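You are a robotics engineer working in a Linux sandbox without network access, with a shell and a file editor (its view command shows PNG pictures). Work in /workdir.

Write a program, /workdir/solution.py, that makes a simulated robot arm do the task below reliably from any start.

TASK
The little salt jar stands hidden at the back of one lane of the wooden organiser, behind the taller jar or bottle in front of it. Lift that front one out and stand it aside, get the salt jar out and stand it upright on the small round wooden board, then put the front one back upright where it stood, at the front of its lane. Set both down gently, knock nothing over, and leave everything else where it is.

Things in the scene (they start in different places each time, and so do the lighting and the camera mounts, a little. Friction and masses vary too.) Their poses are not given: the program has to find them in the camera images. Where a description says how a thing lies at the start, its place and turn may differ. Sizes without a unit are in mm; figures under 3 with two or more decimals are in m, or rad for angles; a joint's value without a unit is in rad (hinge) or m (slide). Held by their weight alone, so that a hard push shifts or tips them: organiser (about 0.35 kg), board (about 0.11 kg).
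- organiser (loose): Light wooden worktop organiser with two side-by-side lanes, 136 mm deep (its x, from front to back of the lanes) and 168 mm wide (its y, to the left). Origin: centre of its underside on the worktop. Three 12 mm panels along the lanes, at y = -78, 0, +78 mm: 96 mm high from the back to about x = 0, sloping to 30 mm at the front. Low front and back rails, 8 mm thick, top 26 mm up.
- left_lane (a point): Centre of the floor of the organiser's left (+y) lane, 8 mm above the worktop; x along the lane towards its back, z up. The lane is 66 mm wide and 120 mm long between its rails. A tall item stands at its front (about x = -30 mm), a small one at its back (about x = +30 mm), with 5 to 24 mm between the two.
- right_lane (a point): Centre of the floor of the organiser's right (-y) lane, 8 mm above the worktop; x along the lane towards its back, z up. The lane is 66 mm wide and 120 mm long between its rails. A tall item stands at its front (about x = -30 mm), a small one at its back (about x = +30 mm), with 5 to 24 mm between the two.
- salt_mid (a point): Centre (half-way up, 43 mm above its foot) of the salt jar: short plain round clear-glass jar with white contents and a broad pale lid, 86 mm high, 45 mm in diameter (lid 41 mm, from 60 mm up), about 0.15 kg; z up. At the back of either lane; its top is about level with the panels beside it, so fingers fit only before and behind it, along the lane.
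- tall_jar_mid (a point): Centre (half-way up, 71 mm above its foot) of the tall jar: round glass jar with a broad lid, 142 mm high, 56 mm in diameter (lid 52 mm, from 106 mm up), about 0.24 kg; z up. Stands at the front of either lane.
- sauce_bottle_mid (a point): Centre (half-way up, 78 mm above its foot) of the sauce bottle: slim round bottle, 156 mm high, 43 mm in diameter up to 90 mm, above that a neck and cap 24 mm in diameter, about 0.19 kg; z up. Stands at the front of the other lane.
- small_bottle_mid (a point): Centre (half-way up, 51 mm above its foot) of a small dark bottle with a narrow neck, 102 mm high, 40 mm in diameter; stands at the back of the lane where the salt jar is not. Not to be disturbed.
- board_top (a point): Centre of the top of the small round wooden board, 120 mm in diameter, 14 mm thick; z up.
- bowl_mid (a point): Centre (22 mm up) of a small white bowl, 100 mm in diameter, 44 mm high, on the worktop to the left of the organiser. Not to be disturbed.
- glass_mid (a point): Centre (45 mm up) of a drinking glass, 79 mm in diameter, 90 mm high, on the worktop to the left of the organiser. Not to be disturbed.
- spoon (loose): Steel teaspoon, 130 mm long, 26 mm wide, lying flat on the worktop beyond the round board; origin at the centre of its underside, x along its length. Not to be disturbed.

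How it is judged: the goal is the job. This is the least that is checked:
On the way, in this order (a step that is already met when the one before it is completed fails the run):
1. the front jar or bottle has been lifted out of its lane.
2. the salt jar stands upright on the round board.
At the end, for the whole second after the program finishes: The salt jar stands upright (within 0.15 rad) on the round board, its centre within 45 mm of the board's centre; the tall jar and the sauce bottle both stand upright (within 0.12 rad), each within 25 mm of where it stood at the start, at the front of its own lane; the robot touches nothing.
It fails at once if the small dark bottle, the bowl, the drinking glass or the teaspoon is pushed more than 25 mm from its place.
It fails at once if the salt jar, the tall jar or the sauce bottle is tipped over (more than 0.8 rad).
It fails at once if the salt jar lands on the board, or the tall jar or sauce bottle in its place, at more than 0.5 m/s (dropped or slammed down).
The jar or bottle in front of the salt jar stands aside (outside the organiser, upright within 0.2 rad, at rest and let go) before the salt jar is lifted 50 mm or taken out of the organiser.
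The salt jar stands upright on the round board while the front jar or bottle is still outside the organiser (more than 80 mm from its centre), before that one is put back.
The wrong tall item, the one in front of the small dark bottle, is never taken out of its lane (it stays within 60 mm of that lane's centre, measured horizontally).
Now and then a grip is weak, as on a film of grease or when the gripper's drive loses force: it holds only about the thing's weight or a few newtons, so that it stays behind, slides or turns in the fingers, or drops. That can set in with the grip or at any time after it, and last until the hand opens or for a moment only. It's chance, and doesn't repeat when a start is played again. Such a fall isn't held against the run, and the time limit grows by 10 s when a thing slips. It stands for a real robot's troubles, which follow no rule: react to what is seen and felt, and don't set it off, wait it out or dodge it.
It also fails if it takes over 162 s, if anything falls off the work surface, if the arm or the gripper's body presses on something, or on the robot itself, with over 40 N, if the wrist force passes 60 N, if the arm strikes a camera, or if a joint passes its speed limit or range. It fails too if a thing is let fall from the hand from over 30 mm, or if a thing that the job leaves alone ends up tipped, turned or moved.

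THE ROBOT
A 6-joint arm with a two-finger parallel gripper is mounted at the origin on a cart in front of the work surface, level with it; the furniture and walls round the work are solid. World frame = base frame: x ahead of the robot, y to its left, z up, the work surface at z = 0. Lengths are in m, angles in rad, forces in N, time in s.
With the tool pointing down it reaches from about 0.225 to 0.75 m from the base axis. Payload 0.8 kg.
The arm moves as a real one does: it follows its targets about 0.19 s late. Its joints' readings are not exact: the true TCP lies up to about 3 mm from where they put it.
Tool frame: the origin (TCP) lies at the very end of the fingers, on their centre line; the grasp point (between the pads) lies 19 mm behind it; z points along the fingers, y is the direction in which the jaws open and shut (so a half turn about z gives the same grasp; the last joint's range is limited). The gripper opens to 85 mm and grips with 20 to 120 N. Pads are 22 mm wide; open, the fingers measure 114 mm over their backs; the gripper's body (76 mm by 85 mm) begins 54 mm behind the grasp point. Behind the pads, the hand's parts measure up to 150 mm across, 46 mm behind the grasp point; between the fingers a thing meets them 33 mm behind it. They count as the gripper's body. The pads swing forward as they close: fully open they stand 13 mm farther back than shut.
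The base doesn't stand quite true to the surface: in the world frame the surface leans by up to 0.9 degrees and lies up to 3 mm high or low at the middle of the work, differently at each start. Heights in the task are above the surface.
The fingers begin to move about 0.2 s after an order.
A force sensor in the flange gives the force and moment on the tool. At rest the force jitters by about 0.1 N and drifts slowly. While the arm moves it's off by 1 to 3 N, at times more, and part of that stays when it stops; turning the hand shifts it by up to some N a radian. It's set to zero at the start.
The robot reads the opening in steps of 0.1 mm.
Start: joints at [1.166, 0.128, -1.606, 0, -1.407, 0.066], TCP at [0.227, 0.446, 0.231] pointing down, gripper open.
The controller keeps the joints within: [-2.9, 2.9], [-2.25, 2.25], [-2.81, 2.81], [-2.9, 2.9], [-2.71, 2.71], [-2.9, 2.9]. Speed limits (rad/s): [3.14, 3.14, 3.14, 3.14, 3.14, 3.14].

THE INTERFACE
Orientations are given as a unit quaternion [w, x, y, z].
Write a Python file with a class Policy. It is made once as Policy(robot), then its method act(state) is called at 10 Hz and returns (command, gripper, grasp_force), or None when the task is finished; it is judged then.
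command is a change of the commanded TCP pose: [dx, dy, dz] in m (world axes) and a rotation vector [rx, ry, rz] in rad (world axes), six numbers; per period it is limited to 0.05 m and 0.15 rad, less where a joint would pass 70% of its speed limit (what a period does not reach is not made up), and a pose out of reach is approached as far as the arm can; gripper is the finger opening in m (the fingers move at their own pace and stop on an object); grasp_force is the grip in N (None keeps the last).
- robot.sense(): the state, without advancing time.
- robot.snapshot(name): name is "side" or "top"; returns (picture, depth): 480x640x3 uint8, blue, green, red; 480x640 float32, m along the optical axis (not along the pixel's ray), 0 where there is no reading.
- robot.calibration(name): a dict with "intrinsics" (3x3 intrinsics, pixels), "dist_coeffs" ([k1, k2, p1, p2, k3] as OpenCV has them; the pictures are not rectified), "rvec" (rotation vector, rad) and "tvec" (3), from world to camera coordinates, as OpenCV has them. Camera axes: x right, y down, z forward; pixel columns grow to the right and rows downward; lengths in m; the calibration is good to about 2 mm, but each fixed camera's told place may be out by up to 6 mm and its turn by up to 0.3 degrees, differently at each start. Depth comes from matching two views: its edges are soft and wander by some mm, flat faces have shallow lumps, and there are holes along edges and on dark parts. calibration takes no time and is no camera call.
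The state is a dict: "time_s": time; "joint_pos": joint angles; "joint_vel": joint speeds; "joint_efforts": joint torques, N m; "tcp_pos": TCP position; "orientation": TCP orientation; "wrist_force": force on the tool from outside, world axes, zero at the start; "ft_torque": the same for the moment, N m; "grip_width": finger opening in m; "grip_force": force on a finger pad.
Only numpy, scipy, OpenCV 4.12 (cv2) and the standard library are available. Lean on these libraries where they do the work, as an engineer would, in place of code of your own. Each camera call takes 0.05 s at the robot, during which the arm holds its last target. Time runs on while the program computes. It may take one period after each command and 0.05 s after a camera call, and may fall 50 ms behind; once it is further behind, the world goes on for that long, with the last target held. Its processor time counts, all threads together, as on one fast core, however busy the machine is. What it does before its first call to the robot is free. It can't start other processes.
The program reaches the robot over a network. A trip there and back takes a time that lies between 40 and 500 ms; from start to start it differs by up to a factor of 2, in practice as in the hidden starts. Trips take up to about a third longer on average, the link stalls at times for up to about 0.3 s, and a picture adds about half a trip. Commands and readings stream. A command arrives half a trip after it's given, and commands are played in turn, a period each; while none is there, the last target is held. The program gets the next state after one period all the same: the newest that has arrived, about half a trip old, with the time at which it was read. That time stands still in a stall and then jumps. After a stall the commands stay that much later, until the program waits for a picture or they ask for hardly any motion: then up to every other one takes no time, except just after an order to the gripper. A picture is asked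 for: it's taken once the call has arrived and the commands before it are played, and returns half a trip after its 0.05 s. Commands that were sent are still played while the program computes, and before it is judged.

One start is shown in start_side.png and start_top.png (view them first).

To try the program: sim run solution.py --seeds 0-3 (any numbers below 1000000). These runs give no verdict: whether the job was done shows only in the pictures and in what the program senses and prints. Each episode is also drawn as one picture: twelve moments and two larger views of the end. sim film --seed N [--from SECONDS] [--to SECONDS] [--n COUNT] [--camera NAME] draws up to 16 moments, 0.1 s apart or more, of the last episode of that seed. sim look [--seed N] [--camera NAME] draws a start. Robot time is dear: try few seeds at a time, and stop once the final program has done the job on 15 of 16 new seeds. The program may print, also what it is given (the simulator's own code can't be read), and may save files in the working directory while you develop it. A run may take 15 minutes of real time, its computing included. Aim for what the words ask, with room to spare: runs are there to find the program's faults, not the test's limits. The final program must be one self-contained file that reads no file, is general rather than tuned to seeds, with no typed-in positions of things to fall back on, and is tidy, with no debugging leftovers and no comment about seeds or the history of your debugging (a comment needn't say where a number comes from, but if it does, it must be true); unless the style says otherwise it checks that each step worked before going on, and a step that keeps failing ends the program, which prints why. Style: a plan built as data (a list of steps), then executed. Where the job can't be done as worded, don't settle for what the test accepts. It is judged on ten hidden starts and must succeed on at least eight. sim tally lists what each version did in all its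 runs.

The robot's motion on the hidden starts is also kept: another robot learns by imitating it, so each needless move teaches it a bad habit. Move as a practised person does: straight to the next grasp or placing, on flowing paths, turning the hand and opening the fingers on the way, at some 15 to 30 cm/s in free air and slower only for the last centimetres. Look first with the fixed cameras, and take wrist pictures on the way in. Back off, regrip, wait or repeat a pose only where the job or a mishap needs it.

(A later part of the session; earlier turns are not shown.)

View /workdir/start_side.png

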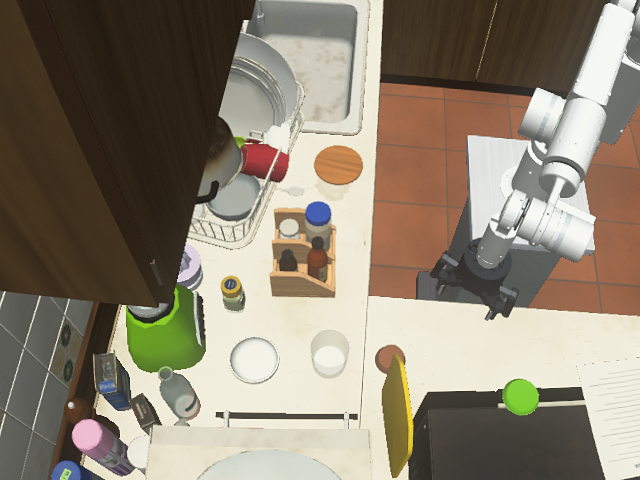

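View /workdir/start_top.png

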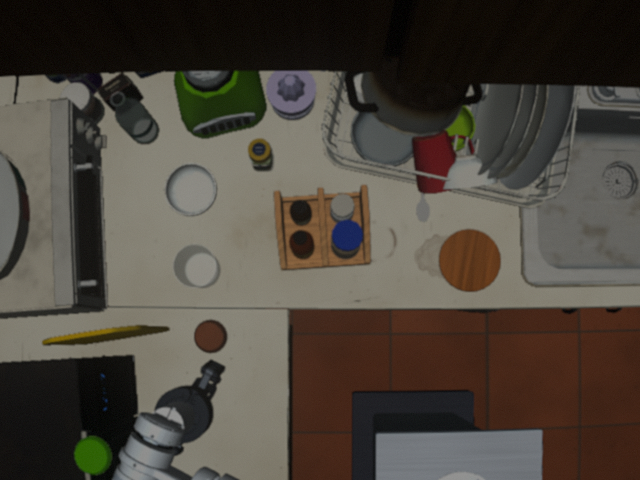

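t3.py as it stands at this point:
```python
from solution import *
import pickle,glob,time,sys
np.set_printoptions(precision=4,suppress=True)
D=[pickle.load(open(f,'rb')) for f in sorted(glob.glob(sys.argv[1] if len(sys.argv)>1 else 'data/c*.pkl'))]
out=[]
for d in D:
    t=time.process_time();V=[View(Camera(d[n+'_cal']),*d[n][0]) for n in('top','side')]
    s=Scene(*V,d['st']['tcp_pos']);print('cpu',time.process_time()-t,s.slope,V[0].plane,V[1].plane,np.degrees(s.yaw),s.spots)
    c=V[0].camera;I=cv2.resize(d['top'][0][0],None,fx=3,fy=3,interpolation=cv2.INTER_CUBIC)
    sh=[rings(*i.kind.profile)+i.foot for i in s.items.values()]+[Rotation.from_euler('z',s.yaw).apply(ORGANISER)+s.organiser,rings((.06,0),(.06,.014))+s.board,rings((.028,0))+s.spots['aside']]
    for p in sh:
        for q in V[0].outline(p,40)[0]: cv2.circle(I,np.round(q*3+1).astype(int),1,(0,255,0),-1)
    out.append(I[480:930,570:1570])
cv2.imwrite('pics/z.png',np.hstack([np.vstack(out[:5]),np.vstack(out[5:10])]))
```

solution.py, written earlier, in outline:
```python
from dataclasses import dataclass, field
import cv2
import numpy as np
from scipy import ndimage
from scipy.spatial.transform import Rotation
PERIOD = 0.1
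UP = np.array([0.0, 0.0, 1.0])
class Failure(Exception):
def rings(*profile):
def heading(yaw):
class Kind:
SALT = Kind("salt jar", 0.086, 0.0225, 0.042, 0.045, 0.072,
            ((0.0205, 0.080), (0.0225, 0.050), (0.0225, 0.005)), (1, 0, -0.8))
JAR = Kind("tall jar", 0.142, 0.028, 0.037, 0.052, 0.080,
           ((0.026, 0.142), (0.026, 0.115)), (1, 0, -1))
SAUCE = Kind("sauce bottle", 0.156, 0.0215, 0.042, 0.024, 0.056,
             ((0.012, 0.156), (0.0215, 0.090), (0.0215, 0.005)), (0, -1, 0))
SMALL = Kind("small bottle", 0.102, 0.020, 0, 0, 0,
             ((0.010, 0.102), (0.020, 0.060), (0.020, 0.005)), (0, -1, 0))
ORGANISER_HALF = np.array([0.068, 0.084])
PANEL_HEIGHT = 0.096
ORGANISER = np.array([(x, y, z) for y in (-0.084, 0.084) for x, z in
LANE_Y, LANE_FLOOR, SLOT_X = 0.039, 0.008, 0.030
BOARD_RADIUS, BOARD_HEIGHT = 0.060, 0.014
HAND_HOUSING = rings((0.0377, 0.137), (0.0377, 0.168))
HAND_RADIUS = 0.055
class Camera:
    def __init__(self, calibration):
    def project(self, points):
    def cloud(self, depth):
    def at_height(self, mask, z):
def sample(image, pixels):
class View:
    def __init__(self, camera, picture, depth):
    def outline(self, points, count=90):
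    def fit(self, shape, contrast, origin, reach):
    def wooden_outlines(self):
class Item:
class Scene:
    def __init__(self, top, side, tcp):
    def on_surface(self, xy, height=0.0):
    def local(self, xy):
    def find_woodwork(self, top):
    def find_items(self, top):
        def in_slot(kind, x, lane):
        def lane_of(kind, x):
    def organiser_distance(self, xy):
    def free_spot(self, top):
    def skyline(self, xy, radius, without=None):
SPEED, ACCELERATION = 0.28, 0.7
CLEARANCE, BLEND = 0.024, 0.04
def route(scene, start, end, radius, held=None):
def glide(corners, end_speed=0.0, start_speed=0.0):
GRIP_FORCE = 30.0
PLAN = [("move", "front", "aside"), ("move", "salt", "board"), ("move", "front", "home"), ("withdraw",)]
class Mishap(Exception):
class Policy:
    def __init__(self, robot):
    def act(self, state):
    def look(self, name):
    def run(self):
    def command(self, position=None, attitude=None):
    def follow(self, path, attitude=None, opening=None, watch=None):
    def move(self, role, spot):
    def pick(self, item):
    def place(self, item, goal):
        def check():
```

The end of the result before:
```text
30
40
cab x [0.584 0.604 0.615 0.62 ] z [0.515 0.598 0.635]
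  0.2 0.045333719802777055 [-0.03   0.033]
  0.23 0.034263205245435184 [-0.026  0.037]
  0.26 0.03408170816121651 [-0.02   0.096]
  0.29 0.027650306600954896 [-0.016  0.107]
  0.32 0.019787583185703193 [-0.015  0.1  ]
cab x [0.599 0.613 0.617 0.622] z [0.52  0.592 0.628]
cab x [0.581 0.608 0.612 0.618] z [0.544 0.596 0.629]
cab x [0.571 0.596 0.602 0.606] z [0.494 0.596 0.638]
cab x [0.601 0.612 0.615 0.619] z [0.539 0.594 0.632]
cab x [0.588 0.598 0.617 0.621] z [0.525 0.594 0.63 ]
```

```bash
cd /workdir; cat > solution.py <<'E'
"""Fetch the salt jar from behind the tall item in the organiser, then put that item back.

The scene is measured from the start pose by fitting the things' known outlines to the top
picture, with the robot's own hand as the reference that ties the camera to the arm. PLAN is
then executed step by step. Grips and set-downs are checked by feel; after a slip the hand
draws back, the thing is looked for and the step is taken up again.

Positions are in the worktop frame: the base frame, tilted so that the worktop is z = 0.
Units are m, rad, N and s.
"""
from dataclasses import dataclass

import cv2
import numpy as np
from scipy import ndimage
from scipy.spatial.transform import Rotation

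# Each step names a Policy method and its arguments.
PLAN = [
    ("move", "front", "aside"),
    ("move", "salt", "board"),
    ("move", "front", "home"),
    ("inspect", {"salt": "board", "front": "home", "other": "other home"}),
]

PERIOD = 0.1
UP = np.array([0.0, 0.0, 1.0])

SPEED = 0.28
ACCELERATION = 0.7
BLEND = 0.04             # corners of a path are rounded over about this length
CLEARANCE = 0.024        # kept above whatever a path passes over
LANDING = 0.022          # the last stretch of a set-down, covered at LANDING_SPEED
LANDING_SPEED = 0.016
CREEP_SPEED = 0.006      # feeling for a support whose height is in doubt
LOOKOUT = (0.32, 0.20)   # x and z at which the arm leaves the top camera's view free

GRIP_FORCE = 30.0
TOUCH_FORCE = 4.5        # rise in upward force that means a set-down has made contact
SLIP_FORCE = 0.3         # change in pad force that means the thing has moved in the fingers
PLACE_TOLERANCE = 0.015
ATTEMPTS = 4


class Failure(Exception):
    """The job cannot go on; the message says why."""


class Mishap(Exception):
    """A step went wrong in a way that a fresh look and another try may mend."""


# ------------------------------------------------------------------ shapes

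def rings(*profile):
    """Points on circles about the z axis, each given as (radius, height)."""
    a = np.linspace(0, 2 * np.pi, 48, endpoint=False)
    return np.vstack([np.c_[r * np.cos(a), r * np.sin(a), np.full_like(a, z)] for r, z in profile])


@dataclass(frozen=True, eq=False)
class Kind:
    """A jar or bottle: its size, how it shows from above and how it is gripped."""
    name: str
    height: float
    radius: float
    shape: np.ndarray        # the part whose outline is fitted
    contrast: tuple          # blue, green, red weights that make that part stand out
    grip_depth: float = 0.0  # how far below its top the TCP goes
    grip_width: float = 0.0
    opening: float = 0.0


@dataclass(eq=False)
class Item:
    kind: Kind
    foot: np.ndarray
    square: bool = True      # known to stand flat on its foot


DARK, BLUE, NOT_WOOD, WOOD = (0, -1, 0), (1, 0, -1), (1, 0, -0.8), (-1, 0, 0)

SALT = Kind("salt jar", 0.086, 0.0225, rings((0.0205, 0.080), (0.0225, 0.050), (0.0225, 0.005)),
            NOT_WOOD, grip_depth=0.042, grip_width=0.044, opening=0.068)
JAR = Kind("tall jar", 0.142, 0.028, rings((0.026, 0.142), (0.026, 0.115)),
           BLUE, grip_depth=0.037, grip_width=0.052, opening=0.078)
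SAUCE = Kind("sauce bottle", 0.156, 0.0215, rings((0.012, 0.156), (0.0215, 0.090), (0.0215, 0.005)),
             DARK, grip_depth=0.042, grip_width=0.024, opening=0.054)
SMALL = Kind("small bottle", 0.102, 0.020, rings((0.010, 0.102), (0.020, 0.060), (0.020, 0.005)), DARK)

ORGANISER_HALF = np.array([0.068, 0.084])
PANEL_HEIGHT = 0.096
ORGANISER = np.array([(x, y, z) for y in (-0.084, 0.084) for x, z in
                      ((-0.068, 0), (-0.068, 0.030), (0, 0.096), (0.068, 0.096), (0.068, 0))])
LANE_HALF = np.array([0.060, 0.033])
LANE_Y, LANE_FLOOR, SLOT_X = 0.039, 0.008, 0.030
BOARD_RADIUS, BOARD_HEIGHT = 0.060, 0.014
BOARD = rings((BOARD_RADIUS, 0), (BOARD_RADIUS, BOARD_HEIGHT))
HAND_HOUSING = rings((0.0377, 0.137), (0.0377, 0.168))  # the dark round base, from the TCP up
HAND_RADIUS = 0.055


# ------------------------------------------------------------------ seeing

class Camera:
    """A fixed camera; its pose starts as told and can be corrected."""

    def __init__(self, calibration):
        self.matrix = np.array(calibration["intrinsics"], float)
        self.distortion = np.array(calibration["dist_coeffs"], float)
        self.axes = Rotation.from_rotvec(np.ravel(calibration["rvec"])).as_matrix()
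        self.centre = -self.axes.T @ np.ravel(calibration["tvec"])
        pixels = np.dstack(np.meshgrid(np.arange(640), np.arange(480))).astype(np.float32)
        ideal = cv2.undistortPoints(pixels.reshape(-1, 1, 2), self.matrix, self.distortion)
        self.rays = cv2.convertPointsToHomogeneous(ideal).reshape(480, 640, 3)

    def project(self, points):
        local = (np.reshape(points, (-1, 3)) - self.centre) @ self.axes.T
        return cv2.projectPoints(local, np.zeros(3), np.zeros(3), self.matrix, self.distortion)[0][:, 0]

    def cloud(self, depth):
        return self.centre + (self.rays @ self.axes) * np.where(depth > 0, depth, np.nan)[..., None]

    def at_height(self, mask, z):
        """Where the rays of the masked pixels reach height z."""
        rays = self.rays[mask] @ self.axes
        return (self.centre + rays * ((z - self.centre[2]) / rays[:, 2:]))[:, :2]


def sample(image, pixels):
    return ndimage.map_coordinates(image, [pixels[..., 1], pixels[..., 0]], order=1, mode="nearest")


class View:
    """One snapshot, as colours relative to the worktop's and heights above the worktop."""

    def __init__(self, camera, picture, depth):
        self.camera = camera
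        points = camera.cloud(depth)
        reach = np.hypot(points[..., 0], points[..., 1])
        level = (np.abs(points[..., 2]) < 0.03) & (reach > 0.3) & (reach < 0.8)
        if level.sum() < 5000:
            raise Failure("cannot find the worktop")
        self.colour = (picture / np.median(picture[level], axis=0)).astype(np.float32)
        plain = level & (np.abs(self.colour - 1).max(axis=2) < 0.15)
        bare = points[ndimage.minimum_filter(plain | (depth == 0), 11) & plain][::5]
        for _ in range(4):
            terms = np.c_[bare[:, :2], np.ones(len(bare))]
            plane = np.linalg.lstsq(terms, bare[:, 2], rcond=None)[0]
            error = bare[:, 2] - terms @ plane
            bare = bare[np.abs(error) < 2.5 * error.std()]
        self.slope = plane[:2]
        self.heights = points[..., 2] - points[..., :2] @ self.slope - plane[2]

    def outline(self, points, count=90):
        """Evenly spaced pixels round the points' convex outline, and its outward normals."""
        hull = cv2.convexHull(self.camera.project(points).astype(np.float32))[:, 0].astype(float)
        edges = np.roll(hull, -1, axis=0) - hull
        lengths = np.linalg.norm(edges, axis=1)
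        starts = np.cumsum(lengths) - lengths
        along = (np.arange(count) + 0.5) / count * lengths.sum()
        i = np.searchsorted(starts, along) - 1
        tangents = edges[i] / lengths[i, None]
        return hull[i] + tangents * (along - starts[i])[:, None], tangents[:, ::-1] * [1, -1]

    def fit(self, shape, contrast, origin, reach):
        """Slide a shape horizontally onto the picture's edges; gives its origin and their strength."""
        feature = self.colour @ np.float32(contrast)
        origin = np.array(origin, float)
        for span, step in ((reach, 0.0015), (0.0015, 0.0003)):
            pixels, normals = self.outline(shape + origin)
            steps = np.arange(-span, span + step / 2, step)
            shifts = np.stack(np.meshgrid(steps, steps, [0.0]), axis=-1).reshape(-1, 3)
            middle = origin + shape.mean(axis=0)
            pixels = pixels + (self.camera.project(middle + shifts) - self.camera.project(middle))[:, None]
            edge = sample(feature, pixels - normals) - sample(feature, pixels + normals)
            scores = np.sqrt(np.clip(edge, 0, None)).mean(axis=1) ** 2
            origin += shifts[scores.argmax()]
        return origin, scores.max()

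    def height_over(self, kind, foot):
        """How high the thing seen on a foot's place reaches; NaN without depth readings."""
        top = foot + kind.height * UP + rings(*((share * kind.radius, 0) for share in (0.2, 0.5, 0.8)))
        heights = sample(self.heights, self.camera.project(top))
        heights = heights[np.isfinite(heights)]
        return np.percentile(heights, 75) - foot[2] if len(heights) > 10 else np.nan

    def wooden_patches(self):
        """Convex outlines, on the worktop, of the larger wood-coloured patches."""
        blue, green, red = cv2.split(cv2.GaussianBlur(self.colour, (0, 0), 1))
        wood = (red - blue > 0.15) & (green > 0.22) & (green > 0.5 * red)
        below = ndimage.maximum_filter(ndimage.minimum_filter(self.heights < -0.05, 3), 23)
        for mask in blobs(wood & ~below & ~(self.heights > 0.17), 1000):
            yield cv2.convexHull(self.camera.at_height(mask, 0.02).astype(np.float32))


def blobs(mask, least_area):
    _, labels, stats, _ = cv2.connectedComponentsWithStats(mask.astype(np.uint8))
    return [labels == 1 + i for i in np.flatnonzero(stats[1:, cv2.CC_STAT_AREA] > least_area)]


class Scene:
    """Where things stand and where they are to go, from the top and side views at the start."""

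    def __init__(self, top, side, tcp):
        self.first_view = top
        organiser, yaw, board = self.spot_woodwork(top)
        self.middle = (organiser + board) / 2
        self.level(top.camera, (top.slope + side.slope) / 2)
        self.register(top, tcp)
        self.fit_organiser(top, organiser, yaw)
        self.board, _ = top.fit(BOARD, WOOD, np.r_[board, 0], 0.021)
        self.items = self.find_items(top)
        self.spots = {"aside": self.free_spot(top),
                      "board": self.board + BOARD_HEIGHT * UP,
                      "home": self.clear_of_walls(self.items["front"]),
                      "other home": self.items["other"].foot}

    def from_base(self, point):
        pivot = np.r_[self.middle, 0]
        return self.tilt.inv().apply(point - pivot) + pivot

    def in_organiser(self, xy):
        return (xy - self.organiser[:2]) @ self.axes.T

    def lane_point(self, local):
        return np.r_[self.organiser[:2] + local @ self.axes, LANE_FLOOR]

    def organiser_distance(self, xy):
        return np.linalg.norm(np.clip(np.abs(self.in_organiser(xy)) - ORGANISER_HALF, 0, None), axis=-1)

    def level(self, camera, slope):
        """Set up the worktop frame and move the camera's pose into it."""
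        self.tilt = Rotation.from_rotvec([slope[1], -slope[0], 0])
        camera.centre = self.from_base(camera.centre)
        camera.axes = camera.axes @ self.tilt.as_matrix()

    def register(self, top, tcp):
        """Shift the camera so that it sees the hand where the arm says the hand is."""
        tcp = self.from_base(tcp)
        seen, score = top.fit(self.tilt.inv().apply(HAND_HOUSING), DARK, tcp, 0.021)
        if score < 0.1:
            raise Failure("the top camera does not show the hand")
        top.camera.centre += tcp - seen

    @staticmethod
    def spot_woodwork(top):
        """Rough centre and yaw of the organiser, and rough centre of the board."""
        organiser = board = None
        for hull in top.wooden_patches():
            centre, size, degrees = cv2.minAreaRect(hull)
            short, long = sorted(size)
            is_round = cv2.contourArea(hull) < 0.86 * short * long
            if is_round and 0.10 < short and long < 0.135:
                board = np.array(centre)
            elif 0.12 < short < 0.18 and 0.15 < long < 0.21:
                organiser = np.array(centre)
                yaw = np.radians(degrees) + (np.pi / 2 if size[0] > size[1] else 0)
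        if organiser is None or board is None:
            raise Failure(f"cannot find the {'board' if board is None else 'organiser'}")
        return organiser, (yaw + np.pi / 2) % np.pi - np.pi / 2, board

    def fit_organiser(self, top, xy, yaw):
        for span, step, reach in ((8, 2, 0.021), (1.5, 0.5, 0.003)):
            yaws = yaw + np.radians(np.arange(-span, span + step / 2, step))
            fits = [top.fit(Rotation.from_rotvec(y * UP).apply(ORGANISER), WOOD, np.r_[xy, 0], reach)
                    for y in yaws]
            best = np.argmax([score for _, score in fits])
            xy, yaw = fits[best][0][:2], yaws[best]
        self.organiser, self.yaw = np.r_[xy, 0], yaw
        self.axes = Rotation.from_rotvec(yaw * UP).as_matrix()[:2, :2].T

    def find_items(self, top):
        """The four items by role; lanes are +1 (left) and -1 (right)."""
        def fit(kind, x, lane):
            return top.fit(kind.shape, kind.contrast, self.lane_point([x, lane * LANE_Y]), 0.012)

        def lane_of(kind, x):
            return max((1, -1), key=lambda lane: fit(kind, x, lane)[1])

        def find(kind, x, lane):
            foot, score = fit(kind, x, lane)
            if score < 0.08:
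                raise Failure(f"cannot find the {kind.name} in the organiser")
            return Item(kind, foot)

        lane = -lane_of(SMALL, SLOT_X)
        front, other = (JAR, SAUCE) if lane_of(JAR, -SLOT_X) == lane else (SAUCE, JAR)
        return {"salt": find(SALT, SLOT_X, lane), "front": find(front, -SLOT_X, lane),
                "small": find(SMALL, SLOT_X, -lane), "other": find(other, -SLOT_X, -lane)}

    def clear_of_walls(self, item):
        """The item's place, nudged so that it can be lowered there without meeting rail or panel."""
        local = self.in_organiser(item.foot[:2])
        centre = np.array([0, np.sign(local[1]) * LANE_Y])
        play = LANE_HALF - item.kind.radius - [0.006, 0.004]
        return self.lane_point(np.clip(local, centre - play, centre + play))

    def free_spot(self, top):
        """A bare place on the worktop with room round it, on the way from the lane to the board."""
        cell = 0.004
        steps = np.arange(-0.25, 0.25, cell)
        grid = self.middle + np.dstack(np.meshgrid(steps, steps))
        points = np.dstack([grid, np.zeros(grid.shape[:2])])
        pixels = top.camera.project(points).reshape(grid.shape)
        blue, green, red = cv2.split(cv2.GaussianBlur(top.colour, (0, 0), 1))
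        flat = cv2.medianBlur((np.abs(top.heights) < 0.018).astype(np.uint8), 5) > 0
        steel = (green < 0.91) & (blue > red)
        bare = sample((flat & ~steel & (blue > 0.55)).astype(np.float32), pixels) > 0.5
        front = self.items["front"]
        room = np.minimum(ndimage.distance_transform_edt(bare) * cell, self.organiser_distance(grid))
        room -= front.kind.radius
        way = 2 * np.linalg.norm(points - front.foot, axis=2) + np.linalg.norm(points - self.board, axis=2)
        best = np.unravel_index(np.argmin(way + 20 * np.clip(0.035 - room, 0, None)), way.shape)
        if room[best] < 0.008:
            raise Failure(f"no free place to stand the {front.kind.name} aside")
        return points[best]

    def support(self, xy):
        """The point on lane floor, board or worktop at xy."""
        if self.organiser_distance(xy) == 0:
            return np.r_[xy, LANE_FLOOR]
        return np.r_[xy, BOARD_HEIGHT if np.linalg.norm(xy - self.board[:2]) < BOARD_RADIUS else 0]

    def find_again(self, top, item, likely):
        """Look for an item standing at the likely places, or wherever something tall is new."""
        kind = item.kind
        before = np.nan_to_num(self.first_view.heights, nan=1.0)
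        risen = cv2.medianBlur((top.heights - before > 0.6 * kind.height).astype(np.uint8), 5)
        places = [place[:2] for place in likely]
        places += [top.camera.at_height(mask, kind.height).mean(axis=0) for mask in blobs(risen, 40)]
        others = [other.foot[:2] for other in self.items.values() if other is not item]
        found = []
        for xy in places:
            support = self.support(xy)
            foot, score = top.fit(kind.shape, kind.contrast, support, 0.018)
            pale_on_pale = kind is SALT and support[2] == 0
            height = top.height_over(kind, foot)
            if (score > (0.02 if pale_on_pale else 0.1)
                    and (0.6 * kind.height < height < kind.height + 0.02
                         or np.isnan(height) and not pale_on_pale)
                    and np.linalg.norm(others - foot[:2], axis=1).min() > 0.03):
                found.append((score, self.support(foot[:2])))
        if not found:
            raise Failure(f"the {kind.name} is nowhere to be seen standing upright")
        return max(found, key=lambda entry: entry[0])[1]

    def skyline(self, xy, radius, without=None):
        """Height of the tallest thing within a radius of each of the points."""
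        tops = np.where(self.organiser_distance(xy) < radius, PANEL_HEIGHT, 0.0)
        for item in self.items.values():
            if item is not without:
                near = np.linalg.norm(xy - item.foot[:2], axis=1) < radius + item.kind.radius
                tops = np.maximum(tops, near * (item.foot[2] + item.kind.height))
        return tops


# ------------------------------------------------------------------ paths

def route(scene, start, end, held=None):
    """Corners of the TCP's way: straight up, taut over what lies between, straight down."""
    share = np.linspace(0, 1, 41)
    line = start + share[:, None] * (end - start)
    needed = scene.skyline(line[:, :2], HAND_RADIUS + 0.008, held) + CLEARANCE
    if held:
        hang = held.kind.height - held.kind.grip_depth
        below = scene.skyline(line[:, :2], held.kind.radius + 0.008, held)
        needed = np.maximum(needed, below + hang + CLEARANCE)
    needed[0] = max(needed[0], start[2] + (BLEND if held else 0))
    needed[-1] = max(needed[-1], end[2] + BLEND)
    corners = [0]
    while (i := corners[-1]) < len(share) - 1:
        slopes = (needed[i + 1:] - needed[i]) / (share[i + 1:] - share[i])
        corners.append(i + 1 + np.flatnonzero(slopes > slopes.max() - 1e-9)[-1])
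    return [start, *np.c_[line[corners, :2], needed[corners]], end]


def glide(corners, landing=0.0):
    """One position per period along the rounded corners, slow near the ends and in bends."""
    corners = np.array(corners)
    along = np.r_[0, np.cumsum(np.linalg.norm(np.diff(corners, axis=0), axis=1))]
    if along[-1] < 0.002:
        return corners[-1:]
    s, step = np.linspace(0, along[-1], int(along[-1] / 0.001) + 3, retstep=True)
    path = np.column_stack([np.interp(s, along, column) for column in corners.T])
    half = min(int(0.8 * BLEND / step), len(s) - 1)
    padded = np.pad(path, ((half, half), (0, 0)), mode="reflect", reflect_type="odd")
    path = ndimage.uniform_filter1d(padded, 2 * half + 1, axis=0)[half:len(padded) - half]

    ds = np.linalg.norm(np.diff(path, axis=0), axis=1) + 1e-9
    s = np.r_[0, np.cumsum(ds)]
    bend = np.linalg.norm(np.gradient(np.gradient(path, s, axis=0), s, axis=0), axis=1)
    speed = np.min([np.full_like(s, SPEED),
                    np.sqrt(1.5 * ACCELERATION / (bend + 1e-6)),
                    0.03 + 4 * s,
                    LANDING_SPEED + 4.5 * np.clip(s[-1] - landing - s, 0, None)], axis=0)
    ramp = 2 * ACCELERATION * s
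    squared = np.minimum.accumulate(speed ** 2 - ramp) + ramp
    speed = np.sqrt(np.minimum.accumulate((squared + ramp)[::-1])[::-1] - ramp)
    times = np.r_[0, np.cumsum(2 * ds / (speed[1:] + speed[:-1]))]
    ticks = np.linspace(0, times[-1], int(np.ceil(times[-1] / PERIOD)) + 1)[1:]
    return np.column_stack([np.interp(ticks, times, column) for column in path.T])


# ------------------------------------------------------------------ acting

class Grip:
    """Follows, by feel, the state of a thing being carried."""

    def __init__(self, kind, grasp, goal):
        self.kind, self.grasp, self.goal = kind, grasp, goal
        self.pad_forces, self.loads = [], []
        self.slipped = self.touching = False

    def update(self, state, tcp):
        if state["grip_width"] < self.kind.grip_width / 2:
            raise Mishap(f"the {self.kind.name} slid out of the fingers")
        if not self.loads and tcp[2] < self.grasp[2] + 0.005:
            return
        pad_force, load = state["grip_force"], state["wrist_force"][2]
        self.pad_forces.append(pad_force)
        self.loads.append(load)
        over_goal = np.linalg.norm((tcp - self.goal)[:2]) < 0.005
        near = over_goal and tcp[2] < self.goal[2] + self.kind.grip_depth
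        self.touching = near and load > np.median(self.loads) + TOUCH_FORCE
        # Pressing down raises the pad force too, so near the support only a fall counts.
        change = pad_force - self.pad_forces[0]
        self.slipped |= (-change if near else abs(change)) > SLIP_FORCE or pad_force < 0.7 * GRIP_FORCE


class Policy:
    """Executes PLAN. The steps are generators that yield one command per period."""

    def __init__(self, robot):
        self.robot = robot
        self.program = self.run()

    def act(self, state):
        self.state = state
        try:
            return next(self.program, None)
        except Failure as failure:
            print(f"Stopped: {failure}")
            return None

    def run(self):
        self.cameras = {name: Camera(self.robot.calibration(name)) for name in ("top", "side")}
        self.scene = Scene(self.look("top"), self.look("side"), self.state["tcp_pos"])
        self.target = self.tcp()
        self.attitude = self.scene.tilt.inv() * Rotation.from_quat(self.state["orientation"], scalar_first=True)
        self.opening = self.state["grip_width"]
        for name, *arguments in PLAN:
            yield from getattr(self, name)(*arguments)
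        print("Done: the salt jar stands on the board and the tall items stand in their lanes.")

    # Steps

    def move(self, role, spot):
        """Stand an item on a spot, taking it up again from wherever a mishap leaves it."""
        item, goal = self.scene.items[role], self.scene.spots[spot]
        for _ in range(ATTEMPTS):
            try:
                yield from self.pick(item)
                yield from self.place(item, goal)
                return
            except Mishap as mishap:
                print(f"Looking again: {mishap}")
                yield from self.recover(item, goal)
                if np.linalg.norm(item.foot - goal) < PLACE_TOLERANCE:
                    return
        raise Failure(f"the {item.kind.name} did not get to '{spot}' in {ATTEMPTS} tries")

    def inspect(self, expected):
        """Draw back and see that each item stands on its spot."""
        yield from self.withdraw()
        top = self.look("top")
        for role, spot in expected.items():
            item, goal = self.scene.items[role], self.scene.spots[spot]
            miss = np.linalg.norm(self.scene.find_again(top, item, [goal]) - goal)
            if miss > PLACE_TOLERANCE + 0.003:
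                raise Failure(f"the {item.kind.name} stands {miss * 1000:.0f} mm from '{spot}'")

    # Parts of steps

    def pick(self, item):
        """Grip an item from above, with the jaws along the lanes."""
        kind = item.kind
        grasp = item.foot + (kind.height - kind.grip_depth) * UP
        jaws = np.r_[self.scene.axes[0], 0]
        attitude = Rotation.from_matrix(np.column_stack([np.cross(UP, jaws), jaws, -UP]))
        yield from self.follow(glide(route(self.scene, self.target, grasp)), attitude, kind.opening)
        self.opening = 0.0
        if not (yield from self.wait_for(lambda: self.state["grip_force"] > 0.7 * GRIP_FORCE)):
            raise Mishap(f"the grip on the {kind.name} is weak")
        if abs(self.state["grip_width"] - kind.grip_width) > 0.006:
            raise Mishap(f"the fingers missed the {kind.name}")

    def place(self, item, goal):
        """Carry the held item to the goal, lower it until it is felt to stand, and let go."""
        kind = item.kind
        end = goal + self.target - item.foot
        grip = Grip(kind, self.target, end)
        # A thing that has slipped may hang lower, so it is carried higher and lowered by feel.
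        slack = 0.0
        for position in glide(route(self.scene, self.target, end - 0.0005 * UP, item), LANDING):
            grip.update(self.state, self.tcp())
            if grip.touching:
                break
            if grip.slipped or not item.square:
                slack = min(slack + 0.008, kind.grip_depth - 0.012)
            yield self.command(position + slack * UP)
        while not grip.touching and self.target[2] > end[2] - 0.012:
            arrived = self.tcp()[2] < end[2] + 0.0005
            yield self.command(self.target - (CREEP_SPEED * PERIOD if slack or arrived else 0.0001) * UP)
            grip.update(self.state, self.tcp())

        level = self.tcp()[2]
        self.opening = kind.opening
        yield self.command(np.r_[self.target[:2], level - 0.0005])
        if not (yield from self.wait_for(lambda: self.state["grip_width"] > kind.grip_width + 0.002)):
            raise Failure(f"the fingers do not let go of the {kind.name}")
        item.foot = goal.copy()
        if not grip.touching or abs(level - end[2]) > 0.005 or not item.square:
            raise Mishap(f"the {kind.name} may not have landed square")

    def recover(self, item, goal):
        """Let go, draw back and find the item, and the woodwork it may have shifted."""
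        scene = self.scene
        self.opening = item.kind.opening
        yield from self.wait_for(lambda: self.state["grip_width"] > item.kind.grip_width + 0.002)
        yield from self.withdraw()
        top = self.look("top")
        home = scene.in_organiser(scene.spots["home"][:2])
        scene.fit_organiser(top, scene.organiser[:2], scene.yaw)
        scene.board, _ = top.fit(BOARD, WOOD, scene.board, 0.021)
        scene.spots["home"][:] = scene.lane_point(home)
        scene.spots["board"][:] = scene.board + BOARD_HEIGHT * UP
        lane = [scene.lane_point([x, home[1]]) for x in (-SLOT_X, 0, SLOT_X)]
        foot = scene.find_again(top, item, [item.foot, goal, *lane])
        item.square = np.linalg.norm(foot - item.foot) < 0.006 or foot[2] == 0
        item.foot = foot

    def withdraw(self):
        """Rise clear of everything and pull back out of the top camera's view."""
        x, z = LOOKOUT
        over = np.r_[self.target[:2], max(self.target[2], z)]
        yield from self.follow(glide([self.target, over, np.r_[min(over[0], x), over[1:]]]))

    # Primitives

    def look(self, name):
        return View(self.cameras[name], *self.robot.snapshot(name))

    def tcp(self):
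        return self.scene.from_base(self.state["tcp_pos"])

    def command(self, position, attitude=None):
        attitude = self.attitude if attitude is None else attitude
        change = self.scene.tilt.apply([position - self.target, (attitude * self.attitude.inv()).as_rotvec()])
        self.target, self.attitude = position, attitude
        return change.ravel(), self.opening, GRIP_FORCE

    def follow(self, path, attitude=None, opening=None):
        """Follow a path, turning the hand and setting the fingers on the way."""
        first = self.attitude
        turn = np.zeros(3) if attitude is None else (attitude * first.inv()).as_rotvec()
        for i, position in enumerate(path, 1):
            share = min(1.0, i / (0.6 * len(path)))
            if opening is not None and share > 0.65:
                self.opening = opening
            yield self.command(position, Rotation.from_rotvec(turn * share ** 2 * (3 - 2 * share)) * first)

    def wait_for(self, condition, patience=2.5):
        """Hold still until the condition is met; returns whether it was."""
        for _ in range(round(patience / PERIOD)):
            yield self.command(self.target)
            if condition():
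                return True
        return False
E
cat > t3.py <<'E'
from solution import *
import pickle,glob,time,sys
np.set_printoptions(precision=1,suppress=True,linewidth=200)
out=[];H=[]
for f in sorted(glob.glob('data/c*.pkl'))+sorted(glob.glob('logs/*.pkl'))[5:13]:
    d=pickle.load(open(f,'rb'))
    t=time.process_time();V=[View(Camera(d[n+'_cal']),*d[n][0]) for n in('top','side')];c0=V[0].camera.centre.copy()
    try: s=Scene(*V,d['st']['tcp_pos'])
    except Failure as e: print(f,e);continue
    H.append(V[0].camera.centre-s.from_base(c0))
    fr=s.items['front'];sa=s.items['salt'];a=s.spots['aside']
    sc=[round(float(V[0].fit(i.kind.shape,i.kind.contrast,i.foot,.0015)[1]),2) for i in s.items.values()]
    hs=np.array([V[0].height_over(i.kind,i.foot)/i.kind.height for i in s.items.values()])*100
    print(f[5:9],'%.2f'%(time.process_time()-t),s.organiser[:2]*1e3,'%.0f'%np.degrees(s.yaw),fr.kind.name[:4],s.in_organiser(fr.foot[:2])*1e3,'salt',s.in_organiser(sa.foot[:2])*1e3,sa.foot[:2]*1e3,'as',a[:2]*1e3,'%.0f %.0f'%(s.organiser_distance(a[:2])*1e3,np.linalg.norm(a-s.board)*1e3),sc,hs)
    I=cv2.resize(d['top'][0][0],None,fx=1.5,fy=1.5,interpolation=cv2.INTER_CUBIC)
    sh=[i.kind.shape+i.foot for i in s.items.values()]+[Rotation.from_euler('z',s.yaw).apply(ORGANISER)+s.organiser,BOARD+s.board,rings((.028,0))+a,rings((.065,.1))+sa.foot]
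    for p in sh:
        for q in V[0].outline(p,30)[0]: I[int(q[1]*1.5+.75),int(q[0]*1.5+.75)]=(0,255,0)
    out.append(I[220:480,330:730])
print(np.mean(H,0)*1e3,np.std(H,0)*1e3)
out+=[out[0]*0]*(-len(out)%5)
cv2.imwrite('pics/z.png',np.vstack([np.hstack(out[i:i+5]) for i in range(10,len(out),5)]))
E
python3 t3.py
```

View /workdir/pics/z.png

```text
c00_ 0.29 [485.  259.6] -11 sauc [-28.6  41.4] salt [29.5 41.4] [522.1 294.4] as [449.8 112.6] 67 135 [0.27, 0.38, 0.29, 0.6] [100.   82.3  94.4 100.3]
c01_ 0.27 [482.3 347.3] 11 tall [-29.9 -41.8] salt [ 31.1 -41.1] [520.9 313.1] as [583.8 219. ] 62 279 [0.21, 0.59, 0.33, 0.39] [99.5 99.8 91.9 91.5]
c02_ 0.25 [489.9 258. ] 9 sauc [-29.5  38.6] salt [31.7 41.8] [514.4 304.4] as [454.3 102.5] 64 124 [0.26, 0.38, 0.27, 0.62] [101.4  89.7  83.7  99. ]
c03_ 0.25 [480.6 306. ] 7 sauc [-29.1 -39.4] salt [ 29.7 -39. ] [514.8 270.9] as [454.9 160.1] 58 220 [0.28, 0.42, 0.36, 0.58] [96.  86.5 95.3 98.7]
c04_ 0.23 [543.8 299.7] 1 sauc [-31.5 -37.5] salt [ 31.2 -40.8] [575.5 259.3] as [502.3 158.4] 57 215 [0.29, 0.4, 0.26, 0.54] [101.5  84.9  87.  100.1]
c05_ 0.23 [494.7 297.3] -4 tall [-28.  -37.7] salt [ 29.5 -35.4] [521.8 260. ] as [461.4 147.4] 68 183 [0.2, 0.61, 0.3, 0.32] [ 99.9 101.2  92.   94.3]
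c06_ 0.23 [492.9 274.3] -4 sauc [-29.9  41.1] salt [32.4 38.9] [528.  310.7] as [461.2 127.9] 64 150 [0.32, 0.41, 0.32, 0.66] [97.5 90.4 91.  98. ]
c07_ 0.22 [498.8 320.1] 3 sauc [-28.5 -39.7] salt [ 31.  -36.6] [531.4 284.9] as [467.6 172.3] 62 222 [0.3, 0.34, 0.24, 0.59] [ 99.9  94.2  89.7 100.2]
c08_ 0.22 [494.4 233.4] -6 tall [-26.8  40.2] salt [34.9 41.6] [533.3 271.2] as [445.  100.2] 53 106 [0.19, 0.53, 0.3, 0.34] [101.3 103.   23.8  80.4]
c09_ 0.22 [498.2 292.8] -2 tall [-30.   39.3] salt [32.7 39.1] [532.2 330.8] as [465.8 138. ] 72 199 [0.19, 0.59, 0.4, 0.39] [101.  102.9  92.5  94.7]
c10_ 0.22 [458.1 315.3] 12 sauc [-29.5  37.1] salt [32.8 36.5] [482.6 357.9] as [466.1 161.9] 68 172 [0.22, 0.28, 0.19, 0.52] [94.4 87.6 86.7 98.9]
c11_ 0.22 [470.7 244.5] -5 sauc [-30.1  39.6] salt [34.2 39.1] [508.4 280.1] as [447.9  98.7] 63 121 [0.26, 0.37, 0.32, 0.56] [ 98.8  85.5  86.7 101.4]
c12_ 0.23 [492.3 300.8] 1 sauc [-31.1  41.4] salt [29.5 42.9] [520.7 344.4] as [460.3 154.7] 61 210 [0.28, 0.39, 0.26, 0.62] [ 98.8  95.4  90.9 100. ]
c13_ 0.24 [474.8 260.9] 11 sauc [-28.5 -39.3] salt [ 30.3 -36. ] [511.3 231.2] as [469.  107.6] 65 114 [0.33, 0.44, 0.36, 0.66] [100.4  98.1  92.4 101.9]
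c14_ 0.23 [484.9 256. ] 1 sauc [-31.5 -38.7] salt [ 32.2 -35.1] [517.8 221.6] as [435.4 122.5] 48 106 [0.27, 0.41, 0.27, 0.54] [102.9  87.1  91.4  99.7]
c15_ 0.24 [464.5 316.7] 18 tall [-30.7  37. ] salt [32.6 39.1] [483.2 364. ] as [460.5 152.3] 71 123 [0.25, 0.64, 0.37, 0.41] [ 99.8 103.8  29.5  94.5]
c16_ 0.24 [469.3 261.3] 0 sauc [-30.9 -38.7] salt [ 33.6 -36. ] [502.9 225.3] as [440. 120.] 57 105 [0.29, 0.38, 0.3, 0.62] [98.6 92.4 95.2 98.7]
c17_ 0.26 [494.2 261.9] -0 sauc [-30.9 -41.7] salt [ 30.6 -38.7] [524.5 222.9] as [455.2 117.6] 61 151 [0.32, 0.38, 0.25, 0.58] [101.9  70.1  84.4  99.3]
c18_ 0.25 [464.3 283. ] 11 tall [-30.4 -37.7] salt [ 34.5 -36.5] [505.3 253.9] as [457.9 127.5] 67 150 [0.26, 0.63, 0.39, 0.43] [104.5 102.4  92.1  96.2]
c19_ 0.23 [471.4 254.2] -2 sauc [-30.1  41.1] salt [30.2 40.5] [503.3 293.4] as [474.8 103.8] 66 124 [0.31, 0.37, 0.35, 0.67] [ 98.9  94.8  96.6 102.8]
c20_ 0.24 [543.8 367.9] 4 sauc [-28.8  39.2] salt [33.2 41.5] [574.3 411.3] as [510.9 221.1] 60 217 [0.2, 0.27, 0.21, 0.49] [101.2  94.1  94.7 101.4]
c21_ 0.24 [490.4 267.8] -9 tall [-29.2  39.7] salt [29.4 36.8] [525.2 299.6] as [461.6 110.7] 76 172 [0.22, 0.59, 0.37, 0.4] [109.2 100.7  83.5  91.7]
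c22_ 0.23 [470.3 307.6] -11 tall [-31.4  39.9] salt [33.6 44.3] [511.7 344.6] as [456.5 160.2] 63 196 [0.27, 0.65, 0.32, 0.33] [99.4 96.9 51.6 95.9]
c23_ 0.23 [474.5 250.5] 9 tall [-29.6 -42.1] salt [ 33.3 -41.3] [513.7 214.7] as [458.9  92.5] 70 134 [0.24, 0.58, 0.3, 0.33] [ 96.5 104.4  95.7  93.8]
c24_ 0.23 [489.5 272.7] 5 tall [-30.4 -40.5] salt [ 31.1 -40.6] [524.3 235.2] as [456.1 117.1] 68 152 [0.23, 0.64, 0.37, 0.42] [ 94.1 100.7  94.2  91.9]
c25_ 0.22 [530.1 350.1] 11 sauc [-28.7  37.8] salt [30.  40.5] [552.1 395.4] as [482.3 197. ] 58 256 [0.26, 0.29, 0.24, 0.57] [95.8 89.5 96.6 99.5]
c26_ 0.22 [515.5 276.1] 11 sauc [-30.9 -39.1] salt [ 29.9 -37.8] [552.4 245.1] as [494.5 123.5] 61 129 [0.29, 0.36, 0.22, 0.56] [ 99.2  90.7  89.4 100. ]
c27_ 0.22 [458.9 279.5] 13 sauc [-29.6  39.5] salt [34.5 35.8] [484.1 322.3] as [453.5 126.7] 63 175 [0.25, 0.31, 0.33, 0.59] [ 97.2  96.2  89.3 101.8]
c28_ 0.21 [495.7 313.5] -5 sauc [-29.5  36.6] salt [32.  39.8] [531.4 350.1] as [471.5 170.8] 60 174 [0.28, 0.33, 0.3, 0.64] [95.4 96.2 91.7 99.7]
c29_ 0.22 [475.8 271.8] 12 sauc [-27.9 -36.4] salt [ 32.2 -40.1] [515.5 239.1] as [471.2 124.4] 59 146 [0.3, 0.35, 0.31, 0.61] [102.1  94.5  20.3 102.9]
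c30_ 0.24 [480.8 279.2] -8 tall [-30.8 -39.7] salt [ 32.  -42.3] [506.2 232.6] as [452.9 130.8] 67 150 [0.27, 0.68, 0.4, 0.43] [105.1 102.7  96.4  95.6]
c31_ 0.23 [494.4 317.8] 2 tall [-29.1 -39.6] salt [ 33.5 -42.4] [529.6 276.8] as [463.5 166.3] 66 196 [0.18, 0.48, 0.31, 0.34] [94.6 97.8 91.2 89.1]
c32_ 0.24 [490.1 215.8] -4 sauc [-31.   40.7] salt [32.2 42.4] [524.8 256.2] as [590.  351.8] 62 372 [0.23, 0.31, 0.21, 0.51] [ 96.   93.1  91.5 101.6]
c33_ 0.23 [496.6 236.4] -4 sauc [-31.3  40.7] salt [30.7 41.5] [529.9 275.9] as [477.5  84.4] 69 116 [0.29, 0.36, 0.25, 0.56] [102.   91.5  92.6 102.6]
c34_ 0.23 [493.1 278.8] -7 tall [-30.  -41.4] salt [ 30.7 -37.1] [519.  238.2] as [457.6 130.8] 67 190 [0.2, 0.55, 0.29, 0.28] [104.9  99.7  95.1  89.8]
c35_ 0.23 [495.3 329.4] 4 sauc [-30.  -39.6] salt [ 32.5 -41.9] [530.7 290. ] as [479.3 177. ] 67 214 [0.27, 0.42, 0.3, 0.53] [101.2  93.3  90.9 100.6]
c36_ 0.23 [474.8 253.5] -7 tall [-28.8 -41.3] salt [ 33.  -35.9] [503.4 214. ] as [614.2 284.8] 67 306 [0.21, 0.61, 0.33, 0.34] [95.5 99.8 90.  94.1]
c37_ 0.24 [520.4 373.7] 21 tall [-31.2  41.7] salt [31.1 41.1] [535.1 423.2] as [453.2 216.1] 64 228 [0.21, 0.5, 0.35, 0.36] [101.7  99.4  94.9  89.8]
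c38_ 0.24 [499.1 215.9] 1 sauc [-30.9  38.4] salt [33.6 39.5] [531.9 256.1] as [451.8  67.3] 64 120 [0.25, 0.39, 0.31, 0.58] [ 96.3  93.4  93.  102.5]
c39_ 0.22 [490.8 293.7] 3 sauc [-29.1 -39.6] salt [ 30.2 -40.5] [523.1 254.7] as [465.9 144.9] 63 172 [0.27, 0.33, 0.3, 0.58] [101.7  94.2  92.7 102.7]
r005 0.22 [453.6 306. ] 20 sauc [-30.1  39.7] salt [30.3 41.5] [467.7 355.3] as [456.5 156. ] 58 214 [0.3, 0.34, 0.27, 0.59] [103.1  95.8  88.3  99.3]
r006 0.23 [482.3 214.7] -1 tall [-31.8 -41.4] salt [ 31.8 -40.5] [513.5 173.8] as [628.1 297.7] 77 355 [0.24, 0.51, 0.31, 0.36] [104.8 101.6  94.5  94. ]
r007 0.21 [474.6 253.6] 12 tall [-28.3  39.9] salt [34.8 38.6] [500.4 298.7] as [456.7  97.3] 65 119 [0.22, 0.61, 0.3, 0.33] [98.7 98.  86.8 95.5]
r008 0.22 [466.6 279.2] -11 tall [-30.9  42.2] salt [31.  36.8] [503.9 309.6] as [455.1 122.5] 72 149 [0.26, 0.57, 0.36, 0.38] [100.7 101.8  90.6  95.8]
r009 0.23 [531.2 288.7] 8 sauc [-30.  -38.7] salt [ 32.3 -35.4] [568.3 258.3] as [502.7 136.3] 63 142 [0.25, 0.39, 0.23, 0.53] [101.3  94.   92.  100.1]
r010 0.21 [494.4 268.6] -1 sauc [-27.9  37.3] salt [31.8 39.6] [527.2 307.4] as [461.4 126.1] 59 170 [0.22, 0.3, 0.2, 0.52] [100.4  91.7  97.7  99.1]
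r011 0.22 [481.7 248.8] -11 sauc [-30.5  37.1] salt [32.1 39.4] [520.8 281.3] as [458.3 100.9] 66 122 [0.22, 0.31, 0.25, 0.53] [99.2 95.1 93.4 98.5]
r012 0.22 [542.  263.8] -7 sauc [-29.  -40.1] salt [ 32.9 -40.5] [569.8 219.6] as [488.9 126.5] 59 171 [0.25, 0.37, 0.2, 0.59] [100.   91.8  90.   99.4]
[-0.9 -1.   0. ] [3.6 4.1 0. ]
```

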